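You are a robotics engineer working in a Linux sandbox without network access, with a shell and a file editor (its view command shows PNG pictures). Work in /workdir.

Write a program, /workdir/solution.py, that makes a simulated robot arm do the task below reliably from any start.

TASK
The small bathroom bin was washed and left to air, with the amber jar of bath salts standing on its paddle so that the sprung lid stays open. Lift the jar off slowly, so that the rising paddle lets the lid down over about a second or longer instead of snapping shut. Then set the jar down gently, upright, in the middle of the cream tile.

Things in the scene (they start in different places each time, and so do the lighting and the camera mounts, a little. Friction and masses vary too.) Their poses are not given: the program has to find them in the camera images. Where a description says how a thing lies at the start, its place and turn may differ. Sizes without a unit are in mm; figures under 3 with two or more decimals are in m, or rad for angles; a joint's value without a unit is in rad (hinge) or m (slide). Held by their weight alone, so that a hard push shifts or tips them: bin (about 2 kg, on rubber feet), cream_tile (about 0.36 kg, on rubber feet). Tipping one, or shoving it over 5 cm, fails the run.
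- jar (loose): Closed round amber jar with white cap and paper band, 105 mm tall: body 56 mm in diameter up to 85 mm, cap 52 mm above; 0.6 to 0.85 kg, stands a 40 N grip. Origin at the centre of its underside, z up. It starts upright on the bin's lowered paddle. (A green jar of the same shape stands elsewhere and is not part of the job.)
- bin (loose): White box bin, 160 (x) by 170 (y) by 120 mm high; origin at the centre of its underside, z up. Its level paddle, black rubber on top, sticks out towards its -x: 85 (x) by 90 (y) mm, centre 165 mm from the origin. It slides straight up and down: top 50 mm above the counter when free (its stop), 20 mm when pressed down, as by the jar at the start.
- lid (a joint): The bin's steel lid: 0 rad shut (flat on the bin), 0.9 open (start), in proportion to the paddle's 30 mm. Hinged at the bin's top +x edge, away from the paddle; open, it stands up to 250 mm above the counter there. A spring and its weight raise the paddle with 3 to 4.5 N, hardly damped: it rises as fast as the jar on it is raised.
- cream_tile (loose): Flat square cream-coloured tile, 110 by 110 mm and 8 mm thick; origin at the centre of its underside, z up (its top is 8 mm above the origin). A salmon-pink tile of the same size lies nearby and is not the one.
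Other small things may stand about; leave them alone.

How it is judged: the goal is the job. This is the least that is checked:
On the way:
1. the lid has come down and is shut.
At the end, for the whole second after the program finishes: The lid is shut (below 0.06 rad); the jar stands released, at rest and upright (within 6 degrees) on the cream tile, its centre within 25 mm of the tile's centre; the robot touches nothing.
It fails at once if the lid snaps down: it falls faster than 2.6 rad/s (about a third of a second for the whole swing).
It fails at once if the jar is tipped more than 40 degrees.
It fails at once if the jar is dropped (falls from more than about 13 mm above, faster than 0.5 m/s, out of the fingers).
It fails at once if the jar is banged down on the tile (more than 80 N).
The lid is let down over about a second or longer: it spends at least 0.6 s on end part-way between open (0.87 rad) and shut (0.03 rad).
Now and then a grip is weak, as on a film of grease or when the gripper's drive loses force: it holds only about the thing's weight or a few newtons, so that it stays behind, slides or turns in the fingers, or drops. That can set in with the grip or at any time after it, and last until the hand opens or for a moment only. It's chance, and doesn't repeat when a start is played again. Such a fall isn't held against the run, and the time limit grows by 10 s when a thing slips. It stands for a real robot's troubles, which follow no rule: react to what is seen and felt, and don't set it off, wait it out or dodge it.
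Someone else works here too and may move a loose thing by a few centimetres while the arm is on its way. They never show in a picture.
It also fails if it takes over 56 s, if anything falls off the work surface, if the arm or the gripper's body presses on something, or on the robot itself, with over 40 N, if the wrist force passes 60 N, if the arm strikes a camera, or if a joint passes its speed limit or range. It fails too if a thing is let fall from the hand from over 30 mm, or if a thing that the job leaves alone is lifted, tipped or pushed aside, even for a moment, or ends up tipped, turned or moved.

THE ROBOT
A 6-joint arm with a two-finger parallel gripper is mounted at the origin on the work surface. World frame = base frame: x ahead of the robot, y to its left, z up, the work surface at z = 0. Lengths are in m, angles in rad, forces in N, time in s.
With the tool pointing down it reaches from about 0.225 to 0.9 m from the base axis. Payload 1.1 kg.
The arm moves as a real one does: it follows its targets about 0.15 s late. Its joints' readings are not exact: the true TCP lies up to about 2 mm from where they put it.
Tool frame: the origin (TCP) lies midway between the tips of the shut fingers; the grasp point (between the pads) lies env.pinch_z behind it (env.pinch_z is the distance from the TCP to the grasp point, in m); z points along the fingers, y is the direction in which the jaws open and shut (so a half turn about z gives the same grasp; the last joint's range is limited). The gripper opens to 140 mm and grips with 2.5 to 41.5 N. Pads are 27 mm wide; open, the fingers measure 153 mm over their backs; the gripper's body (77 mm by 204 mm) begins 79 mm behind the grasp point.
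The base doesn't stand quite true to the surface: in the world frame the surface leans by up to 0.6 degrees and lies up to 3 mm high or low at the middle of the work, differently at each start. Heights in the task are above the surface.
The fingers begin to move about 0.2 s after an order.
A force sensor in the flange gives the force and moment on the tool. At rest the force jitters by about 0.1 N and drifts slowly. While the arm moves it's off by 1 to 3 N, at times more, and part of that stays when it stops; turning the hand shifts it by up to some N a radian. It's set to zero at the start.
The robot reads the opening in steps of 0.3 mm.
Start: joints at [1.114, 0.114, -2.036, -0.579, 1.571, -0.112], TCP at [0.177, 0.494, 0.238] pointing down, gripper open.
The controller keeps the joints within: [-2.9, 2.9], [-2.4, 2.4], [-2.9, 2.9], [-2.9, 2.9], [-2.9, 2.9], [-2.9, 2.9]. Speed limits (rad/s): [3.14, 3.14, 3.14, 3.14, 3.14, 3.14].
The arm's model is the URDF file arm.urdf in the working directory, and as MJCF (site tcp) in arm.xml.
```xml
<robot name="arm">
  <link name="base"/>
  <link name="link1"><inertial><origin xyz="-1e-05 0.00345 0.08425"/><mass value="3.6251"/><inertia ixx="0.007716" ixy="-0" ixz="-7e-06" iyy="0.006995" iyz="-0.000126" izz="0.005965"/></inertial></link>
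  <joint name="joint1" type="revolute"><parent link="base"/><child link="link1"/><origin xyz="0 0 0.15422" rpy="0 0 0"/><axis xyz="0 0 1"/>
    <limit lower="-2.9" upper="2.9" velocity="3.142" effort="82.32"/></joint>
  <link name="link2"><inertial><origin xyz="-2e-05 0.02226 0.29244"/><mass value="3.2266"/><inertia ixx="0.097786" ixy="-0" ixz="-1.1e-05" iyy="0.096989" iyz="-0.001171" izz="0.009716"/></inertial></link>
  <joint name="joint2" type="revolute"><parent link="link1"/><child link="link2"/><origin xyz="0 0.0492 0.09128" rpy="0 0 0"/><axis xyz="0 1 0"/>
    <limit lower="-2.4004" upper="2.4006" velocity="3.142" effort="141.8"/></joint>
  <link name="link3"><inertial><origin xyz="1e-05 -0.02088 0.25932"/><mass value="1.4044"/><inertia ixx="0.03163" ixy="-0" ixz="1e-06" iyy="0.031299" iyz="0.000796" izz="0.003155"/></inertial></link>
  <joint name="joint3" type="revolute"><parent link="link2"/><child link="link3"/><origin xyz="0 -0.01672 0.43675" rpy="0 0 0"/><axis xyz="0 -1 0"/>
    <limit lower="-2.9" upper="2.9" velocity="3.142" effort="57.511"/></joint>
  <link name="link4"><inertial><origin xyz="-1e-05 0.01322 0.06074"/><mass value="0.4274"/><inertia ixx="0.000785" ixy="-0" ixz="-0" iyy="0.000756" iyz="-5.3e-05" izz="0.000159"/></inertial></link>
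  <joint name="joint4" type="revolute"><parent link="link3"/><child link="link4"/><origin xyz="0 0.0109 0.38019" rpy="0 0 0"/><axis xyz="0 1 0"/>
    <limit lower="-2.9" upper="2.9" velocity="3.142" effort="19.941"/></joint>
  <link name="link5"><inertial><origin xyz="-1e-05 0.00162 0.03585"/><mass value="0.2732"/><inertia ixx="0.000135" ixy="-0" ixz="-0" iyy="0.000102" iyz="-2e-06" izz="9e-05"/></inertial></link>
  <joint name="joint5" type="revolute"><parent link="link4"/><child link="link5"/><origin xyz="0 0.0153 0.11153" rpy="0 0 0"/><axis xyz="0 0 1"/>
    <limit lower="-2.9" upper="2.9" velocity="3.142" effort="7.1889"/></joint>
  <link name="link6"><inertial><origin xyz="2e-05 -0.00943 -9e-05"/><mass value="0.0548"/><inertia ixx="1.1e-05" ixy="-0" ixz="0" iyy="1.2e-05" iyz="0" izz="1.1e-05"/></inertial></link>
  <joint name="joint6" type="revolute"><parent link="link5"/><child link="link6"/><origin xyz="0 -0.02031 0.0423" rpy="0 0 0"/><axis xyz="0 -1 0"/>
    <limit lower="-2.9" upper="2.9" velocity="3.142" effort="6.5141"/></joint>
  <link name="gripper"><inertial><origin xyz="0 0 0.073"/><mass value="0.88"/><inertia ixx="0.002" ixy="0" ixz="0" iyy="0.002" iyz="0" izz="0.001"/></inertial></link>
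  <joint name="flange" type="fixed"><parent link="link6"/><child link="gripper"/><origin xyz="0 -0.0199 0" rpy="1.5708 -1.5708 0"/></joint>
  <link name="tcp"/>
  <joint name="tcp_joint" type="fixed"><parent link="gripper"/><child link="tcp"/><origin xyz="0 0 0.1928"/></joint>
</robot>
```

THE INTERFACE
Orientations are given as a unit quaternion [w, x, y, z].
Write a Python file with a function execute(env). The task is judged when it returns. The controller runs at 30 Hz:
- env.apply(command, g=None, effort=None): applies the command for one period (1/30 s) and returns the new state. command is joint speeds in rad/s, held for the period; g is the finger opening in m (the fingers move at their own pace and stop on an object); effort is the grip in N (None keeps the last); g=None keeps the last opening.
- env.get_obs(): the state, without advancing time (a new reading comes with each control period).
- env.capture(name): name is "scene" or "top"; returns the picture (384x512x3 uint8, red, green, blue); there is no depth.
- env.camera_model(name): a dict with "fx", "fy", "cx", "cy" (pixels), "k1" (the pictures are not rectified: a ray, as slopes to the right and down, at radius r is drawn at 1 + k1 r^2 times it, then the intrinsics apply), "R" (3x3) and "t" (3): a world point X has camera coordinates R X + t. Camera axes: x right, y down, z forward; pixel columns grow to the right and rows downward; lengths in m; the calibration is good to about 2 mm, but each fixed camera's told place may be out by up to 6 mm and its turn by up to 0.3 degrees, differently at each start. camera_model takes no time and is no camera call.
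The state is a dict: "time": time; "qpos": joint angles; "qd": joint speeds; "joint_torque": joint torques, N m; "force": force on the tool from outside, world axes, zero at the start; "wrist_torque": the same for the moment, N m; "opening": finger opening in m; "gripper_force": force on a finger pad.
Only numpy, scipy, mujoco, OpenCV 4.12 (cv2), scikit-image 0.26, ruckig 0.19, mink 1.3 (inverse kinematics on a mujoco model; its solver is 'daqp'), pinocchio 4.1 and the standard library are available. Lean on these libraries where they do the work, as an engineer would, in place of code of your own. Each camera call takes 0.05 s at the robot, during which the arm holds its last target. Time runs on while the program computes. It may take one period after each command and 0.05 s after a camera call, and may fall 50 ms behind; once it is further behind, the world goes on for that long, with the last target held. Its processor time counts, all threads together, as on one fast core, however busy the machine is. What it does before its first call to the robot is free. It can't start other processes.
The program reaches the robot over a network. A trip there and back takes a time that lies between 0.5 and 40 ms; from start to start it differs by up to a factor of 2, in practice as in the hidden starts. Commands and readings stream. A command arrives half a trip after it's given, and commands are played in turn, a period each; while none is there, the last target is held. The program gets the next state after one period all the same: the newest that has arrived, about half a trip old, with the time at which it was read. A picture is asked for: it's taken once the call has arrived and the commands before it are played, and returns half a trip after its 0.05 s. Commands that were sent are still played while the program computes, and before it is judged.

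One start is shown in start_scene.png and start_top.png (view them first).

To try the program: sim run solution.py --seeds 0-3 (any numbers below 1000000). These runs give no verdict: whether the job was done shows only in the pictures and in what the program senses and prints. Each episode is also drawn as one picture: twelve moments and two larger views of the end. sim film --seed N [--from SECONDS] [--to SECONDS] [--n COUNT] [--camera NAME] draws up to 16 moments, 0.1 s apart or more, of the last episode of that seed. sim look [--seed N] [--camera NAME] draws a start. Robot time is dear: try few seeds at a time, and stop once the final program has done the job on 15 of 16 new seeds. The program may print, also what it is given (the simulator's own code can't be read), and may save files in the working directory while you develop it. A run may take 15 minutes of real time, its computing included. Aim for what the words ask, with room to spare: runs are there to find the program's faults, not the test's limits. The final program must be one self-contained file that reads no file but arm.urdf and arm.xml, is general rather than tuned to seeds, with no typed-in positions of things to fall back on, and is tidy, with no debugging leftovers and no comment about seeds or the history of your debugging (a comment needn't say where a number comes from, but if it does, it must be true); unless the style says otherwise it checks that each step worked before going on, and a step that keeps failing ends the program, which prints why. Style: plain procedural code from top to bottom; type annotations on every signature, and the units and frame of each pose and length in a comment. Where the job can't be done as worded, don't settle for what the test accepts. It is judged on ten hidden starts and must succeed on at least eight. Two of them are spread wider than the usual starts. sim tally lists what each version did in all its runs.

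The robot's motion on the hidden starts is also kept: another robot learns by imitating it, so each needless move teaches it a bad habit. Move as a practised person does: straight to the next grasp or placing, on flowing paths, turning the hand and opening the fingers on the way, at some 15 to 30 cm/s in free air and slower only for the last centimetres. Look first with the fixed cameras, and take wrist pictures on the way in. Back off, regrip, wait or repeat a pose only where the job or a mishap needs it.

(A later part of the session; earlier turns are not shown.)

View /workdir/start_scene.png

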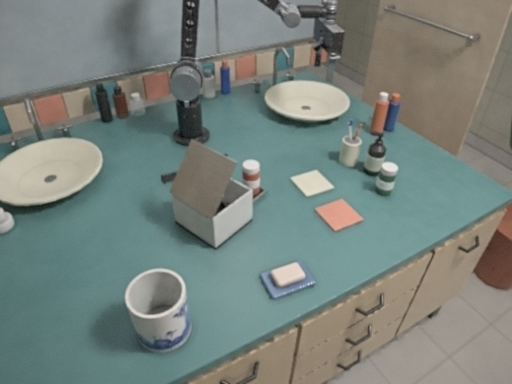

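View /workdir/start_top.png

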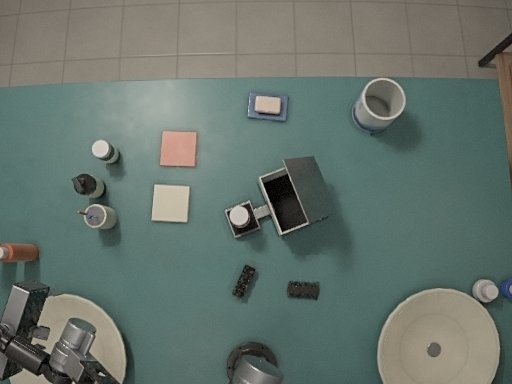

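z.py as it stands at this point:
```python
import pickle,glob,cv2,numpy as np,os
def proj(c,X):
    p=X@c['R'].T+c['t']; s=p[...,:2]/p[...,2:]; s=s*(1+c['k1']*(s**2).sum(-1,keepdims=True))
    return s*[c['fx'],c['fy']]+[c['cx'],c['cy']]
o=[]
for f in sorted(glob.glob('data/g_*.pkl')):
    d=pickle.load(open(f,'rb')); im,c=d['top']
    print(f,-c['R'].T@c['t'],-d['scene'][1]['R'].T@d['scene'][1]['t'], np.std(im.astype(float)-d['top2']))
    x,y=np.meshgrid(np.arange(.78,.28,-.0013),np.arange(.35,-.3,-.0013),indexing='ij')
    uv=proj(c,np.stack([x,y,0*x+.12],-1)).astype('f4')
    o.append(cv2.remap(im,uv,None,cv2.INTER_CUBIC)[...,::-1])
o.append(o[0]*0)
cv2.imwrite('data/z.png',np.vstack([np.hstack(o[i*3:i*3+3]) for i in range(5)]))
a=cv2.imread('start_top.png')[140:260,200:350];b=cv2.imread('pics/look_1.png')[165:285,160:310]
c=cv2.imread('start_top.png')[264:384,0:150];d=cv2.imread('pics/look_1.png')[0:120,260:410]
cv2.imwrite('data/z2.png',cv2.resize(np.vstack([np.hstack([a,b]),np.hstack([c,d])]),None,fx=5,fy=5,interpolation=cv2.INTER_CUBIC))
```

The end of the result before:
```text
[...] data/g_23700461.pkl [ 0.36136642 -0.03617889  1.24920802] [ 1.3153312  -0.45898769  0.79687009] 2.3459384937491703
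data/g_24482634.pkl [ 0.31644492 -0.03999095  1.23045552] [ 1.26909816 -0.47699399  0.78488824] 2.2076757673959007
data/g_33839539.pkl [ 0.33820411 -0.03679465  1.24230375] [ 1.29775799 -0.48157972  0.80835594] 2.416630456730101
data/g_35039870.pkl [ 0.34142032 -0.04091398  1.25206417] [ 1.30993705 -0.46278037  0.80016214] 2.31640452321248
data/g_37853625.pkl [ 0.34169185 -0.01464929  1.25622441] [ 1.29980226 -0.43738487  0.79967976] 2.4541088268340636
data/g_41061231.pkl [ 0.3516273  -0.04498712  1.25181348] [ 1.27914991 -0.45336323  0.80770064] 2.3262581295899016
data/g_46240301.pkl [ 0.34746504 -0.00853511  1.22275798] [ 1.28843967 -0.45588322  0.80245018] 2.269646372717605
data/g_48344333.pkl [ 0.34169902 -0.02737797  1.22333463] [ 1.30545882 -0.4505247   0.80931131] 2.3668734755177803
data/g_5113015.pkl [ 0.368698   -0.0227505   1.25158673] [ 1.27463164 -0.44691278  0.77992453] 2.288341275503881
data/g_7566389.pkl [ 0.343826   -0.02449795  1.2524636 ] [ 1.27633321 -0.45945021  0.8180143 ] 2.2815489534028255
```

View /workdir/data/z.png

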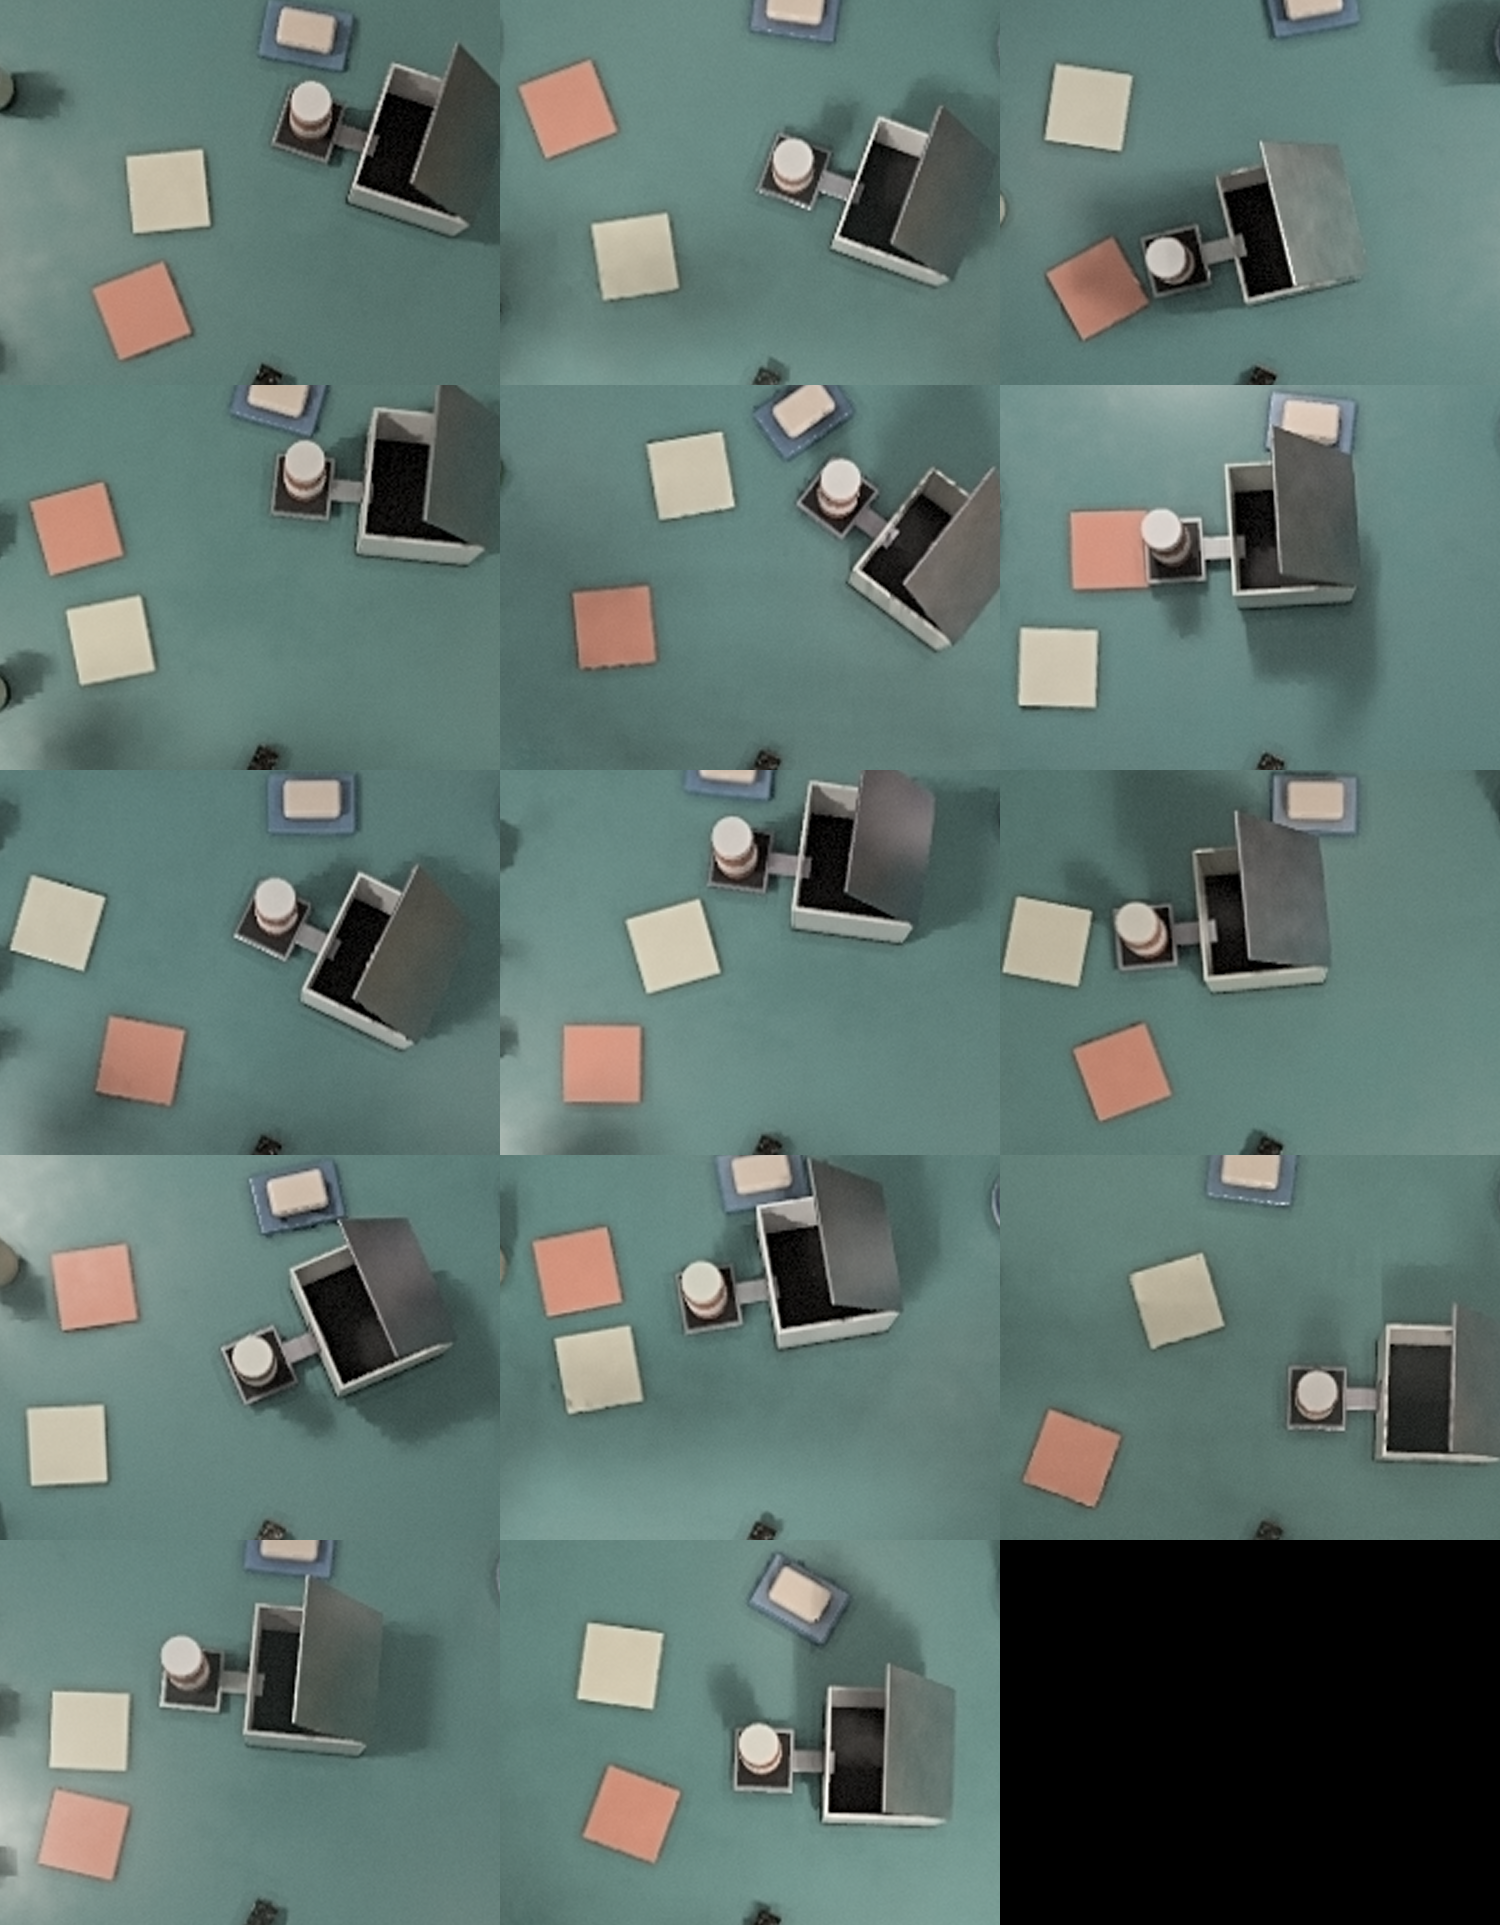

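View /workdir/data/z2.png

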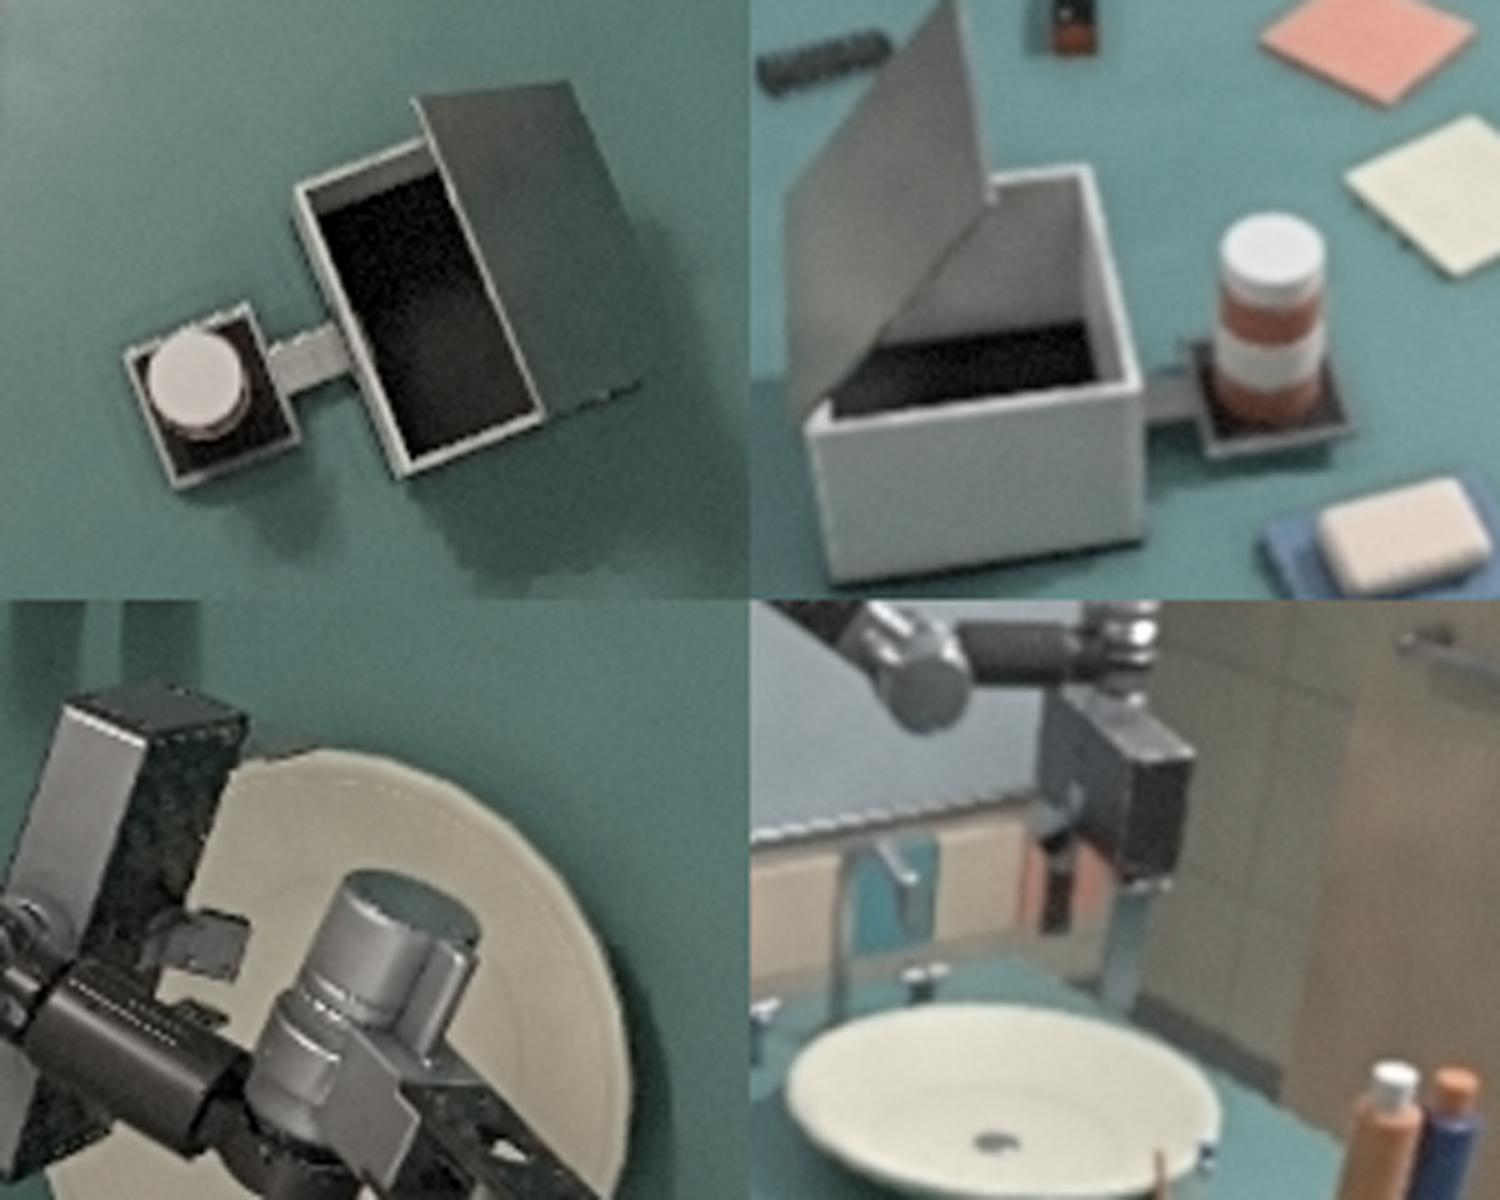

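```bash
cd /workdir; cat > c.py <<'E'
import pickle,glob,cv2,numpy as np,mujoco
m=mujoco.MjModel.from_xml_path('arm.xml');d=mujoco.MjData(m);d.qpos[:]=[1.114, 0.114, -2.036, -0.579, 1.571, -0.112];mujoco.mj_forward(m,d);print(d.site_xpos,d.site_xmat.reshape(3,3).round(3),d.xpos.round(3))
t=cv2.imread('data/m_top.png')[...,::-1];s=cv2.imread('data/m_scene.png')[...,::-1]
def p(n,im,L):
    print(n)
    for x,y in L:
        c=im[y-1:y+2,x-1:x+2].mean((0,1));print('  ',c.round(),'red %.3f yel %.3f'%((c[0]-c[1])/c.mean(),(c[1]-c[2])/c.mean()))
p('cream',t,[(209,176),(663,216),(1232,140),(200,554),(714,545),(1177,603),(147,935),(1219,980),(682,1286)])
p('cream s',s,[(303,204),(832,168),(1354,243),(829,600),(362,962),(1329,948),(864,1368)])
p('pink',t,[(195,232),(678,143),(683,1372)])
p('teal',t,[(400,200),(75,200),(965,1345),(1150,1395),(190,1100),(670,1040)])
p('teal s',s,[(100,300),(1170,272),(110,1437),(30,1080),(625,325)])
p('cap',t,[(276,135),(752,177),(1301,141),(779,591),(191,929),(718,1356)])
p('cap s',s,[(264,215),(784,180),(1286,226),(751,562),(793,1311)])
p('amber s',s,[(264,229),(264,246),(1286,241),(751,575),(785,1009),(1287,972)])
o=[]
for im in (t[768:],s[768:]):
    f=cv2.GaussianBlur(im.astype('f4'),(0,0),.7);v=f.mean(2)+10
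    o.append(np.clip(np.dstack([v*0+128,128+700*(f[...,1]-f[...,2])/v,128+500*(f[...,0]-f[...,1])/v]),0,255))
cv2.imwrite('data/z.png',np.vstack(o))
E
python3 c.py
```

View /workdir/data/z.png

```text
[[0.17737777 0.49406412 0.23827384]] [[ 0.338  0.941 -0.   ]
 [ 0.941 -0.338 -0.   ]
 [-0.    -0.    -1.   ]] [[ 0.     0.     0.   ]
 [ 0.     0.     0.154]
 [-0.044  0.022  0.246]
 [-0.007  0.059  0.679]
 [ 0.123  0.349  0.471]
 [ 0.159  0.456  0.471]
 [ 0.177  0.494  0.451]
 [ 0.177  0.494  0.431]]
cream
   [199. 190. 168.] red 0.050 yel 0.115
   [202. 195. 174.] red 0.036 yel 0.110
   [201. 194. 173.] red 0.039 yel 0.106
   [209. 201. 180.] red 0.037 yel 0.110
   [181. 173. 152.] red 0.047 yel 0.125
   [203. 195. 176.] red 0.041 yel 0.100
   [189. 181. 159.] red 0.045 yel 0.121
   [189. 183. 162.] red 0.037 yel 0.118
   [198. 191. 172.] red 0.037 yel 0.103
cream s
   [226. 222. 204.] red 0.018 yel 0.080
   [233. 226. 209.] red 0.029 yel 0.076
   [214. 209. 192.] red 0.025 yel 0.081
   [198. 193. 177.] red 0.026 yel 0.086
   [204. 199. 183.] red 0.028 yel 0.082
   [206. 202. 187.] red 0.020 yel 0.075
   [217. 212. 195.] red 0.025 yel 0.083
pink
   [194. 138. 118.] red 0.379 yel 0.130
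   [211. 161. 144.] red 0.292 yel 0.100
   [148. 102.  88.] red 0.402 yel 0.131
teal
   [67. 89. 84.] red -0.281 yel 0.067
   [176. 184. 176.] red -0.042 yel 0.045
   [206. 213. 207.] red -0.034 yel 0.029
   [102. 111. 105.] red -0.084 yel 0.054
   [55. 71. 67.] red -0.248 yel 0.064
   [76. 95. 89.] red -0.222 yel 0.068
teal s
   [ 96. 125. 123.] red -0.255 yel 0.013
   [254. 255. 254.] red -0.005 yel 0.004
   [249. 252. 250.] red -0.013 yel 0.008
   [200. 207. 206.] red -0.037 yel 0.005
   [ 76. 100.  99.] red -0.266 yel 0.015
cap
   [197. 189. 181.] red 0.041 yel 0.044
   [203. 198. 186.] red 0.023 yel 0.061
   [210. 204. 197.] red 0.029 yel 0.034
   [189. 182. 172.] red 0.039 yel 0.054
   [192. 185. 171.] red 0.036 yel 0.076
   [185. 181. 174.] red 0.026 yel 0.035
cap s
   [228. 226. 224.] red 0.010 yel 0.007
   [233. 230. 223.] red 0.013 yel 0.030
   [226. 223. 220.] red 0.016 yel 0.012
   [220. 216. 213.] red 0.020 yel 0.014
   [212. 210. 206.] red 0.011 yel 0.016
amber s
   [100.  67.  57.] red 0.433 yel 0.140
   [79. 53. 44.] red 0.438 yel 0.154
   [93. 69. 62.] red 0.316 yel 0.101
   [97. 71. 62.] red 0.338 yel 0.120
   [97. 64. 55.] red 0.457 yel 0.134
   [96. 81. 75.] red 0.171 yel 0.079
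[ WARN:0@0.219] global loadsave.cpp:1063 imwrite_ Unsupported depth image for selected encoder is fallbacked to CV_8U.
```

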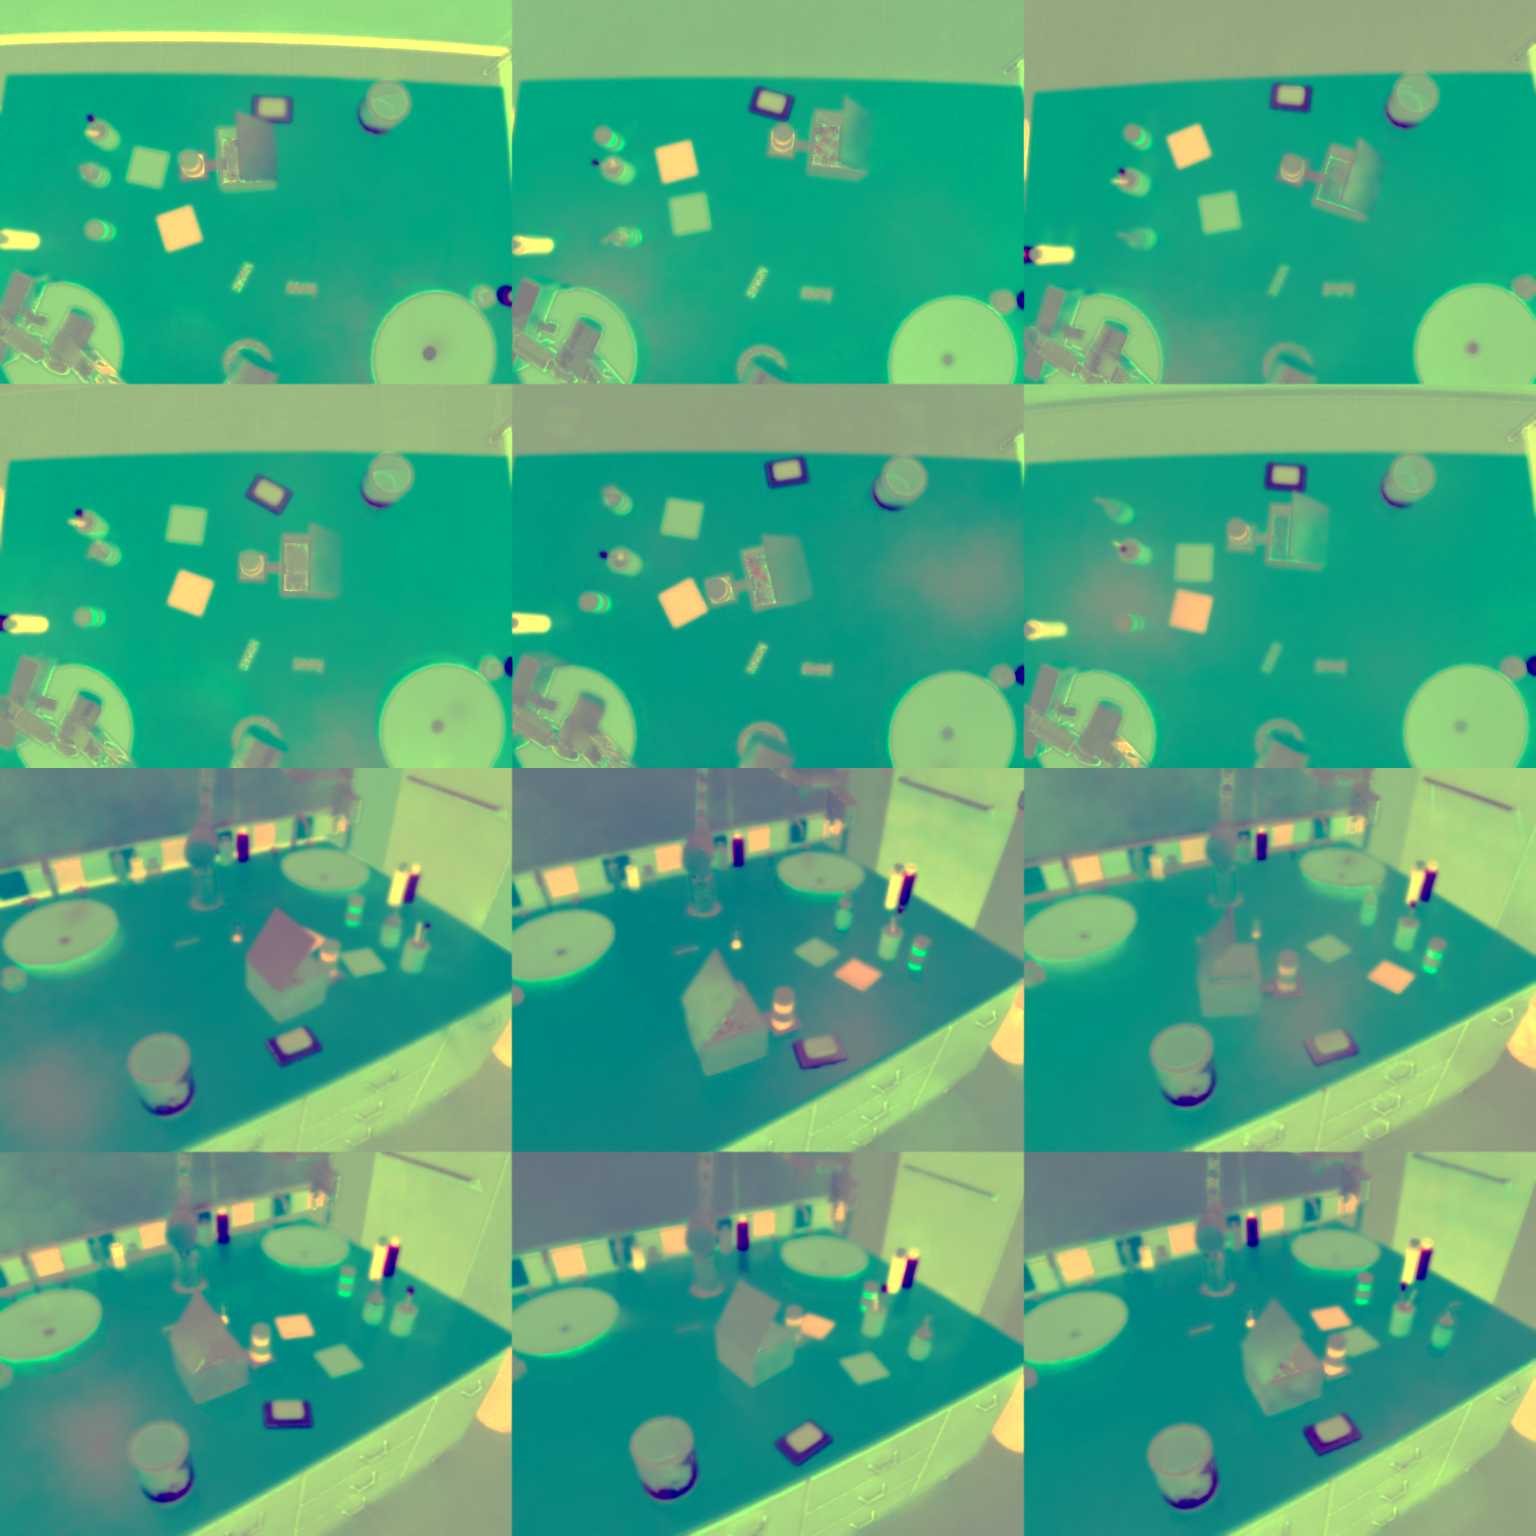

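```bash
cd /workdir; cat > p1.py <<'E'
"""Lift the amber jar slowly off the bin's paddle and stand it on the cream tile.

Units are m, rad, s and N. Points and poses are in the world (base) frame unless a comment says
otherwise. A pose is [x, y, z, yaw]. The hand always points straight down; its pose is that of the
TCP, with yaw the heading of the tool's x axis. A jar's or tile's pose is that of the centre of its
underside. The bin's pose is taken on the counter under the paddle's centre, x towards the box.
"""
from dataclasses import dataclass, field
from typing import Any, Callable

import cv2
import mink
import mujoco
import numpy as np
import ruckig
from scipy.interpolate import BSpline

cv2.setNumThreads(1)

Array = np.ndarray
Camera = dict[str, Any]

# Sizes of the things, m; heights are above the thing's own underside.
JAR_RADIUS = 0.028
JAR_SHOULDER = 0.085
JAR_HEIGHT = 0.105
JAR_BAND = (0.026, 0.058)
CAP_RADIUS = 0.026
TILE_HALF = 0.055
TILE_TOP = 0.008
# The bin, m, in its own frame.
PADDLE_HALF = 0.045
PADDLE_DOWN = 0.020
PADDLE_UP = 0.050
BIN_FRONT = 0.085
BIN_BACK = 0.245
BIN_HALF_WIDTH = 0.085
BIN_TOP = 0.120
LID_TOP = 0.250

REACH = (0.225, 0.9)  # m from the base axis

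LIGHT, RED, CREAM = range(3)  # channels of a feature picture
SEEN = 0.35  # least match score (at most 1) at which a thing counts as seen

#CONSTANTS

# ---------------------------------------------------------------- Seeing
# A shape is a list of probes, rows of [A (3), B (3), channel]: where the thing really is, that
# channel is stronger at point A than at point B (m, in the thing's own frame).

def features(picture: Array) -> Array:
    """Lightness, redness and creaminess, scaled so that a clear edge is a step of about 1."""
    red, green, blue = cv2.split(cv2.GaussianBlur(picture.astype(np.float32), (5, 5), 0.7))
    level = (red + green + blue) / 3 + 10
    redness = (red - green) / level
    cream = np.maximum((green - blue) / level - 0.5 * np.abs(redness - 0.03), 0) * (level > 70)
    return np.stack([np.log(level + 20) / 0.3, redness / 0.12, cream / 0.04])


def project(camera: Camera, x: Array, y: Array, z: Array) -> tuple[Array, Array]:
    """Pixel columns and rows of world points (m)."""
    rows = np.column_stack([camera["R"], camera["t"]]).tolist()
    right, down, depth = (a * x + b * y + (c * z + d) for a, b, c, d in rows)
    right, down = right / depth, down / depth
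    bend = 1 + float(camera["k1"]) * (right * right + down * down)
    return (float(camera["fx"]) * right * bend + float(camera["cx"]),
            float(camera["fy"]) * down * bend + float(camera["cy"]))


def eye(camera: Camera) -> Array:
    """The camera's place (m, world)."""
    return -camera["R"].T @ camera["t"]


def heading(yaw: float) -> Array:
    """Level unit vector at the angle yaw (rad) from the x axis."""
    return np.array([np.cos(yaw), np.sin(yaw), 0.0])


def probe(point: Any, across: Any, channel: int) -> Array:
    """A probe astride an edge at point, stronger on the side that across points to (both m)."""
    return np.r_[np.add(point, across), np.subtract(point, across), channel]


def cap_shape(angles: Array) -> list[Array]:
    """The rim of the white cap at these angles (rad, jar frame)."""
    return [probe(CAP_RADIUS * heading(a) + [0, 0, JAR_HEIGHT], -0.0035 * heading(a), LIGHT)
            for a in angles]


def jar_shape(name: str) -> list[Array]:
    """The jar as the named camera sees it, with the jar's x axis towards the camera."""
    if name == "top":
        return cap_shape(np.linspace(0, 2 * np.pi, 24, endpoint=False))
    shape = cap_shape(np.linspace(0.5 * np.pi, 1.5 * np.pi, 13))
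    for z, to_white in ((JAR_SHOULDER, 0.005), (JAR_BAND[1], -0.005), (JAR_BAND[0], 0.005)):
        for angle in np.linspace(-1.0, 1.0, 9 if z == JAR_SHOULDER else 4):
            point = JAR_RADIUS * heading(angle) + [0, 0, z]
            shape += [probe(point, [0, 0, to_white], LIGHT),
                      probe(point, [0, 0, -2 * to_white], RED)]
    for side in (-1, 1):
        shape += [probe([0, side * JAR_RADIUS, z], [0, -side * 0.006, 0], RED)
                  for z in (0.04, 0.06, 0.075)]
        shape += [probe([0, side * CAP_RADIUS, z], [0, -side * 0.0035, 0], LIGHT)
                  for z in (0.088, 0.094, 0.1)]
    return shape


def tile_shape() -> list[Array]:
    """The four edges of the cream tile."""
    return [probe(TILE_HALF * heading(a) + along * heading(a + np.pi / 2) + [0, 0, TILE_TOP],
                  -0.008 * heading(a), CREAM)
            for a in np.arange(4) * np.pi / 2 for along in np.linspace(-0.042, 0.042, 6)]


def bin_shape() -> list[Array]:
    """The open bin from above: the white rim near the paddle, the black pad and its steel link."""
    shape = []
    for y in np.linspace(-0.075, 0.075, 8):
        shape += [np.r_[BIN_FRONT + 0.002, y, BIN_TOP, BIN_FRONT + 0.002 + off, y, BIN_TOP, LIGHT]
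                  for off in (-0.009, 0.009)]
    for side in (-1, 1):
        y = side * (BIN_HALF_WIDTH - 0.002)
        shape += [np.r_[x, y, BIN_TOP, x, y + off, BIN_TOP, LIGHT]
                  for x in (BIN_FRONT + 0.015, BIN_FRONT + 0.035) for off in (-0.009, 0.009)]
        shape += [probe([0.06, side * 0.02, PADDLE_DOWN], [0, -side * 0.015, 0], RED)]
        shape += [probe([x, side * 0.1, BIN_TOP], [0, -side * 0.05, 0], RED) for x in (0.12, 0.2)]
    for angle in np.arange(4) * np.pi / 2:
        shape += [probe(0.038 * heading(angle) + along * heading(angle + np.pi / 2)
                        + [0, 0, PADDLE_DOWN], 0.004 * heading(angle), LIGHT)
                  for along in (-0.028, 0.028)]
    return shape


JAR_SHAPES = {name: np.array(jar_shape(name), np.float32) for name in ("top", "scene")}
TILE_SHAPE = np.array(tile_shape(), np.float32)
BIN_SHAPE = np.array(bin_shape(), np.float32)


def sample(channel: Array, camera: Camera, points: Array, poses: Array) -> Array:
    """A channel's values, one row per world pose, at points (m) given in the poses' frame."""
    x, y, z, yaw = poses.astype(np.float32).T[:, :, None]
    px, py, pz = points.astype(np.float32).T
    cos, sin = np.cos(yaw), np.sin(yaw)
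    columns, rows = project(camera, x + cos * px - sin * py, y + sin * px + cos * py, z + pz)
    return np.vstack([cv2.remap(channel, columns[i:i + 30000], rows[i:i + 30000],
                                cv2.INTER_LINEAR, borderMode=cv2.BORDER_REPLICATE)
                      for i in range(0, len(poses), 30000)])


def match(view: Array, camera: Camera, shape: Array, poses: Array) -> Array:
    """How well (-1 to 1) the shape matches the feature picture at each world pose."""
    total = np.zeros(len(poses))
    for channel in np.unique(shape[:, 6]).astype(int):
        probes = shape[shape[:, 6] == channel]
        values = sample(view[channel], camera, probes[:, :6].reshape(-1, 3), poses)
        total += np.tanh(values[:, ::2] - values[:, 1::2]).sum(axis=1)
    return total / len(shape)


def around(pose: Array, span: Any, step: Any) -> Array:
    """A grid of poses within +-span of pose, step apart (each [x, y, z, yaw], world)."""
    axes = [c + d * np.arange(-round(s / d), round(s / d) + 1) if s else [c]
            for c, s, d in zip(pose, span, step)]
    return np.stack(np.meshgrid(*axes), axis=-1).reshape(-1, 4)


def fit(view: Array, camera: Camera, shape: Array, guess: Array, span: Any,
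        step: Any = (0.004, 0.004, 0.003, 0.05)) -> tuple[Array, float]:
    """The shape's best world pose within about +-span of the guess, and its score."""
    pose, span, step = guess, np.array(span), np.array(step)
    for _ in range(3):
        poses = around(pose, span, step)
        scores = match(view, camera, shape, poses)
        pose = poses[scores.argmax()]
        span, step = step * (span > 0), step / 3
    return pose, float(scores.max())


def fit_jar(view: Array, camera: Camera, guess: Array, span: float,
            z_span: float = 0.0) -> tuple[Array, float]:
    """The jar's world pose within span (m) sideways and z_span (m) in height, and its score."""
    towards = eye(camera) - guess[:3]
    facing = np.r_[guess[:3], np.arctan2(towards[1], towards[0])]
    return fit(view, camera, JAR_SHAPES[camera["name"]], facing, (span, span, z_span, 0))


def fit_tile(view: Array, camera: Camera, guess: Array, span: float) -> tuple[Array, float]:
    """The cream tile's world pose within span (m) of the guess, and its score."""
    return fit(view, camera, TILE_SHAPE, guess, (span, span, 0, np.pi / 4), (0.01, 0.01, 1, 0.2))


def places(view: Array, camera: Camera, shape: Array, z: float, step: float,
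           count: int) -> list[Array]:
    """The best distinct world poses for a shape within reach at height z (m), step (m) apart."""
    poses = around(np.array([REACH[1] / 2, 0, z, 0]), (REACH[1] / 2, REACH[1], 0, 0), [step] * 4)
    radius = np.hypot(poses[:, 0], poses[:, 1])
    poses = poses[(radius > REACH[0]) & (radius < REACH[1])]
    middle = shape[:, :3].mean(axis=0, keepdims=True)
    strength = sample(view[int(shape[0, 6])], camera, middle, poses)[:, 0]
    poses = poses[np.argsort(-strength)[:len(poses) // 4]]
    scores = match(view, camera, shape, poses)
    best = []
    for _ in range(count):
        best.append(poses[scores.argmax()])
        scores[np.linalg.norm(poses - best[-1], axis=1) < 0.05] = -1
    return best


def find_tile(view: Array, camera: Camera) -> tuple[Array, float]:
    """The cream tile's world pose anywhere within reach, and its score."""
    fits = [fit_tile(view, camera, pose, 0.03) for pose in places(view, camera, TILE_SHAPE, 0, 0.01, 5)]
    return max(fits, key=lambda found: found[1])


def find_jar_and_bin(view: Array, camera: Camera) -> tuple[Array, Array, float]:
    """World poses of the white-capped jar that stands on a paddle and of its bin, and a score."""
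    found = []
    for pose in places(view, camera, JAR_SHAPES["top"], PADDLE_DOWN, 0.005, 4):
        jar, jar_score = fit_jar(view, camera, pose, 0.004)
        box, box_score = fit(view, camera, BIN_SHAPE, jar * [1, 1, 0, 0], (0.016, 0.016, 0, np.pi))
        found.append((jar, box, min(jar_score, box_score)))
        if found[-1][2] > 0.6:
            break
    return max(found, key=lambda pair: pair[2])


def align_cameras(cameras: list[Camera], jars: list[Array]) -> Array:
    """Merge the cameras' sightings of the jar (world poses) and shift the cameras to agree on it."""
    weight = np.diag([0.0, 0.0, 2.0])
    total = weight @ (jars[0][:3] + [0, 0, JAR_HEIGHT])
    for camera, jar in zip(cameras, jars):
        ray = jar[:3] + [0, 0, JAR_HEIGHT] - eye(camera)
        across = np.eye(3) - np.outer(ray, ray) / (ray @ ray)
        weight += across
        total += across @ eye(camera)
    merged = np.r_[np.linalg.solve(weight, total)[:2], jars[0][2:]]
    for camera, jar in zip(cameras, jars):
        camera["t"] = camera["t"] - camera["R"] @ (merged - jar)[:3]
    return merged
E
cat > t1.py <<'E'
from p1 import *
import pickle,glob,time
o=[];prof=[]
def draw(im,c,sh,p,col):
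    P=(sh[:,:3]+sh[:,3:6])/2;cs,sn=np.cos(p[3]),np.sin(p[3])
    u,v=project(c,p[0]+cs*P[:,0]-sn*P[:,1],p[1]+sn*P[:,0]+cs*P[:,1],p[2]+P[:,2])
    for a,b in zip(u,v): cv2.circle(im,(int(a*4+2),int(b*4+2)),1,col,-1)
    return int(u.mean()*4),int(v.mean()*4)
for f in sorted(glob.glob('data/g_*.pkl')):
    d=pickle.load(open(f,'rb'));(it,ct),(i2,cs)=d['top'],d['scene'];ct['name']='top';cs['name']='scene'
    t=time.process_time();vt=features(it);vs=features(i2);t0=time.process_time()
    tile,ts=find_tile(vt,ct);t1=time.process_time();jar,box,s=find_jar_and_bin(vt,ct);t2=time.process_time()
    j2,s2=fit_jar(vs,cs,jar,.06);t3=time.process_time();tl2,ts2=fit_tile(vs,cs,tile,.07);t4=time.process_time()
    oth=[(round(fit_jar(vt,ct,p,.004)[1],2),round(fit(vt,ct,BIN_SHAPE,p*[1,1,0,0],(.016,.016,0,np.pi))[1],2)) for p in places(vt,ct,JAR_SHAPES['top'],.02,.005,4)]
    print(jar[:2].round(3),'yaw %.0f'%np.degrees(box[3]),((box-jar)[:2]*1e3).round(),'s %.2f s2 %.2f'%(s,s2),((j2-jar)[:2]*1e3).round(),'tile %.2f %.2f'%(ts,ts2),((tl2-tile)[:2]*1e3).round(),(np.diff([t,t0,t1,t2,t3,t4])*1e3).round(),oth,[round(fit_tile(vt,ct,p,.03)[1],2) for p in places(vt,ct,TILE_SHAPE,0,.01,5)])
    zs=np.arange(0,.11,.003);prof.append(sample(vs[0],cs,np.c_[zs*0+.028,zs*0,zs],j2[None])[0])
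    a=cv2.resize(it,None,fx=4,fy=4,interpolation=cv2.INTER_CUBIC);b=cv2.resize(i2,None,fx=4,fy=4,interpolation=cv2.INTER_CUBIC)
    draw(a,ct,JAR_SHAPES['top'],jar,(255,0,0));u,v=draw(a,ct,BIN_SHAPE,box,(255,255,0));u2,v2=draw(b,cs,JAR_SHAPES['scene'],j2,(0,0,255))
    o.append(np.hstack([a[v-150:v+150,u-170:u+130],b[v2-150:v2+150,u2-100:u2+100]])[...,::-1])
print(dict(zip((zs*1e3).round().tolist(),np.median(np.exp(np.array(prof)*.3)-30,0).round().tolist())))
o.append(o[0]*0)
cv2.imwrite('data/z.png',np.vstack([np.hstack(o[i*3:i*3+3]) for i in range(5)]))
E
OPENBLAS_NUM_THREADS=1 python3 t1.py
```

View /workdir/data/z.png

```text
[ 0.647 -0.054] yaw -108 [-3.  4.] s 0.85 s2 0.82 [-8.  4.] tile 0.99 0.85 [-8.  1.] [14.  7. 45.  2.  1.] [(0.94, 0.85), (0.7, 0.19), (0.63, 0.27), (0.63, 0.3)] [0.99, 0.62, 0.62, 0.48, 0.47]
[ 0.573 -0.03 ] yaw -110 [ 6. -1.] s 0.81 s2 0.64 [2. 5.] tile 0.98 0.83 [7. 4.] [ 3.  7. 41.  2.  2.] [(0.91, 0.81), (0.86, 0.19), (0.67, 0.28), (0.66, 0.16)] [0.98, 0.68, 0.63, 0.59, 0.63]
[0.445 0.135] yaw -77 [8. 0.] s 0.83 s2 0.54 [ 8. -8.] tile 0.97 0.88 [  9. -12.] [ 3.  7. 23.  2.  1.] [(0.98, 0.83), (0.9, 0.19), (0.64, 0.16), (0.49, 0.17)] [0.97, 0.65, 0.67, 0.57, 0.65]
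[ 0.68  -0.046] yaw -96 [-5.  3.] s 0.86 s2 0.75 [-8. -0.] tile 0.99 0.77 [-6. -1.] [ 2.  7. 29.  2.  1.] [(0.92, 0.86), (0.87, 0.27), (0.78, 0.36), (0.69, 0.28)] [0.99, 0.64, 0.68, 0.51, 0.59]
[ 0.656 -0.092] yaw -127 [3. 0.] s 0.81 s2 0.77 [-7.  4.] tile 0.97 0.90 [-4.  2.] [ 3.  7. 26.  2.  2.] [(0.93, 0.81), (0.89, 0.1), (0.72, 0.27), (0.67, 0.29)] [0.97, 0.59, 0.64, 0.54, 0.44]
[0.592 0.14 ] yaw -86 [-4. -1.] s 0.77 s2 0.63 [-5. 10.] tile 0.97 0.78 [-3. 10.] [ 3.  7. 32.  2.  2.] [(0.9, 0.24), (0.82, 0.77), (0.57, 0.25), (0.59, 0.53)] [0.97, 0.61, 0.64, 0.61, 0.41]
[ 0.612 -0.007] yaw -116 [-5.  6.] s 0.83 s2 0.64 [-12.   7.] tile 0.97 0.77 [-10.   9.] [ 2.  7. 28.  2.  1.] [(0.87, 0.14), (0.91, 0.83), (0.7, 0.33), (0.63, 0.21)] [0.97, 0.62, 0.62, 0.69, 0.45]
[0.691 0.049] yaw -98 [ 3. -4.] s 0.83 s2 0.54 [-2. -1.] tile 0.98 0.69 [ 2. -3.] [ 3.  7. 23.  2.  2.] [(0.89, 0.83), (0.84, 0.24), (0.77, 0.3), (0.68, 0.29)] [0.98, 0.67, 0.64, 0.64, 0.58]
[0.58  0.172] yaw -84 [1. 4.] s 0.77 s2 0.65 [12. -1.] tile 0.99 0.84 [18. -8.] [ 2.  7. 19.  2.  1.] [(0.91, 0.77), (0.9, 0.13), (0.58, 0.23), (0.6, 0.22)] [0.99, 0.69, 0.66, 0.63, 0.66]
[0.518 0.022] yaw -67 [ 3. -2.] s 0.91 s2 0.72 [3. 1.] tile 0.97 0.78 [ 9. -2.] [ 2.  7. 21.  2.  1.] [(0.94, 0.91), (0.84, 0.24), (0.65, 0.33), (0.53, 0.26)] [0.97, 0.64, 0.54, 0.6, 0.4]
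[0.614 0.088] yaw -80 [ 1. -0.] s 0.81 s2 0.59 [10. -9.] tile 0.98 0.67 [ 13. -12.] [ 3.  6. 41.  2.  1.] [(0.88, 0.21), (0.9, 0.81), (0.71, 0.28), (0.63, 0.25)] [0.98, 0.64, 0.67, 0.64, 0.52]
[ 0.473 -0.062] yaw -92 [ 3. -2.] s 0.89 s2 0.76 [-9.  1.] tile 0.99 0.90 [-2.  0.] [ 2.  6. 21.  2.  2.] [(0.94, 0.89), (0.89, 0.19), (0.7, 0.37), (0.63, 0.33)] [0.99, 0.62, 0.64, 0.62, 0.51]
[0.629 0.114] yaw -95 [-8. -3.] s 0.77 s2 0.68 [-7. -5.] tile 0.97 0.64 [ -2. -12.] [ 2.  6. 21.  2.  1.] [(0.89, 0.77), (0.67, 0.19), (0.63, 0.31), (0.6, 0.32)] [0.97, 0.66, 0.66, 0.66, 0.64]
[0.515 0.013] yaw -92 [-8. -3.] s 0.82 s2 0.79 [ 5. -8.] tile 0.99 0.88 [ 10. -10.] [ 2.  6. 21.  2.  2.] [(0.9, 0.82), (0.89, 0.19), (0.71, 0.29), (0.65, 0.33)] [0.99, 0.59, 0.68, 0.63, 0.65]
{0.0: 68.0, 3.0: 71.0, 6.0: 73.0, 9.0: 74.0, 12.0: 76.0, 15.0: 79.0, 18.0: 82.0, 21.0: 88.0, 24.0: 100.0, 27.0: 112.0, 30.0: 119.0, 33.0: 126.0, 36.0: 124.0, 39.0: 127.0, 42.0: 128.0, 45.0: 129.0, 48.0: 130.0, 51.0: 130.0, 54.0: 126.0, 57.0: 113.0, 60.0: 95.0, 63.0: 85.0, 66.0: 78.0, 69.0: 77.0, 72.0: 78.0, 75.0: 81.0, 78.0: 84.0, 81.0: 90.0, 84.0: 101.0, 87.0: 114.0, 90.0: 124.0, 93.0: 125.0, 96.0: 128.0, 99.0: 137.0, 102.0: 157.0, 105.0: 188.0, 108.0: 210.0}
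```

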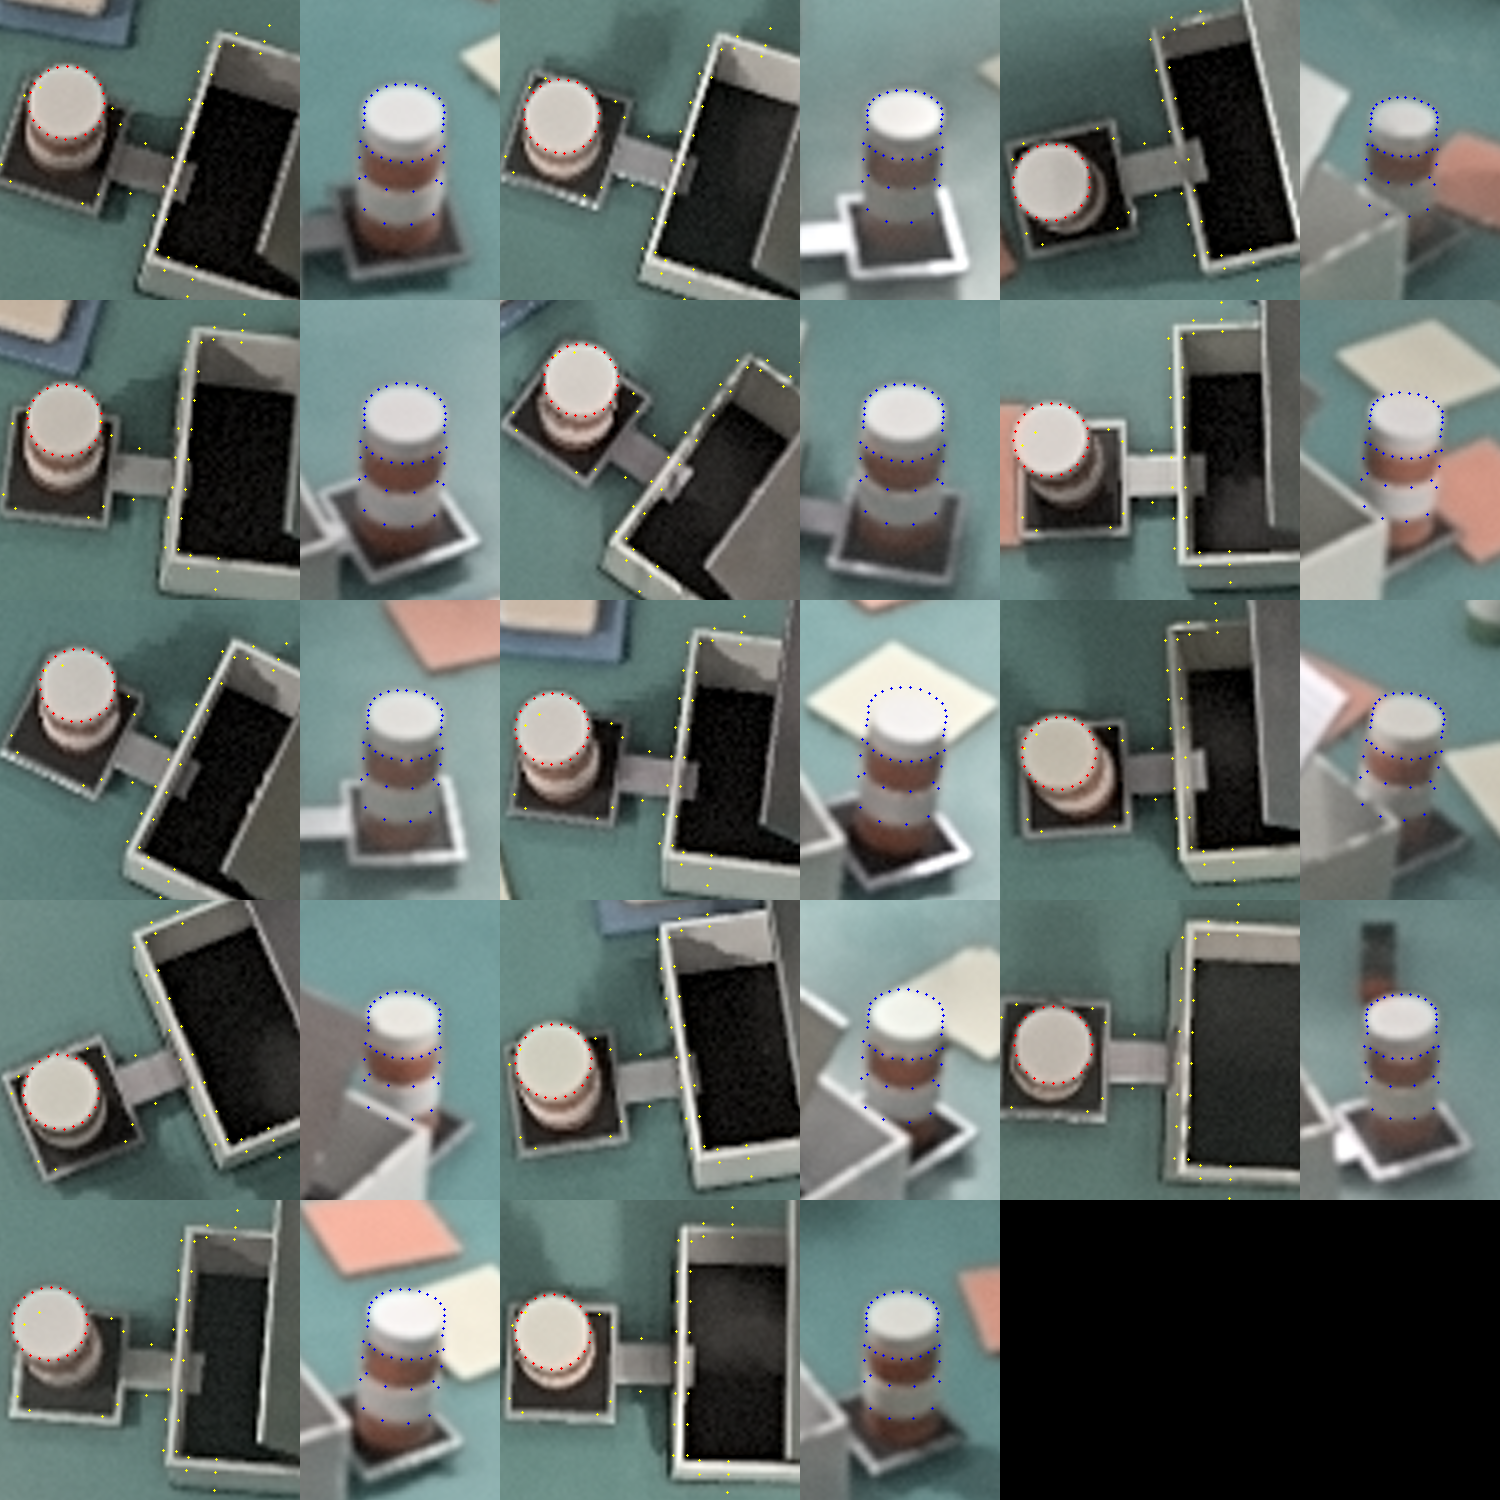

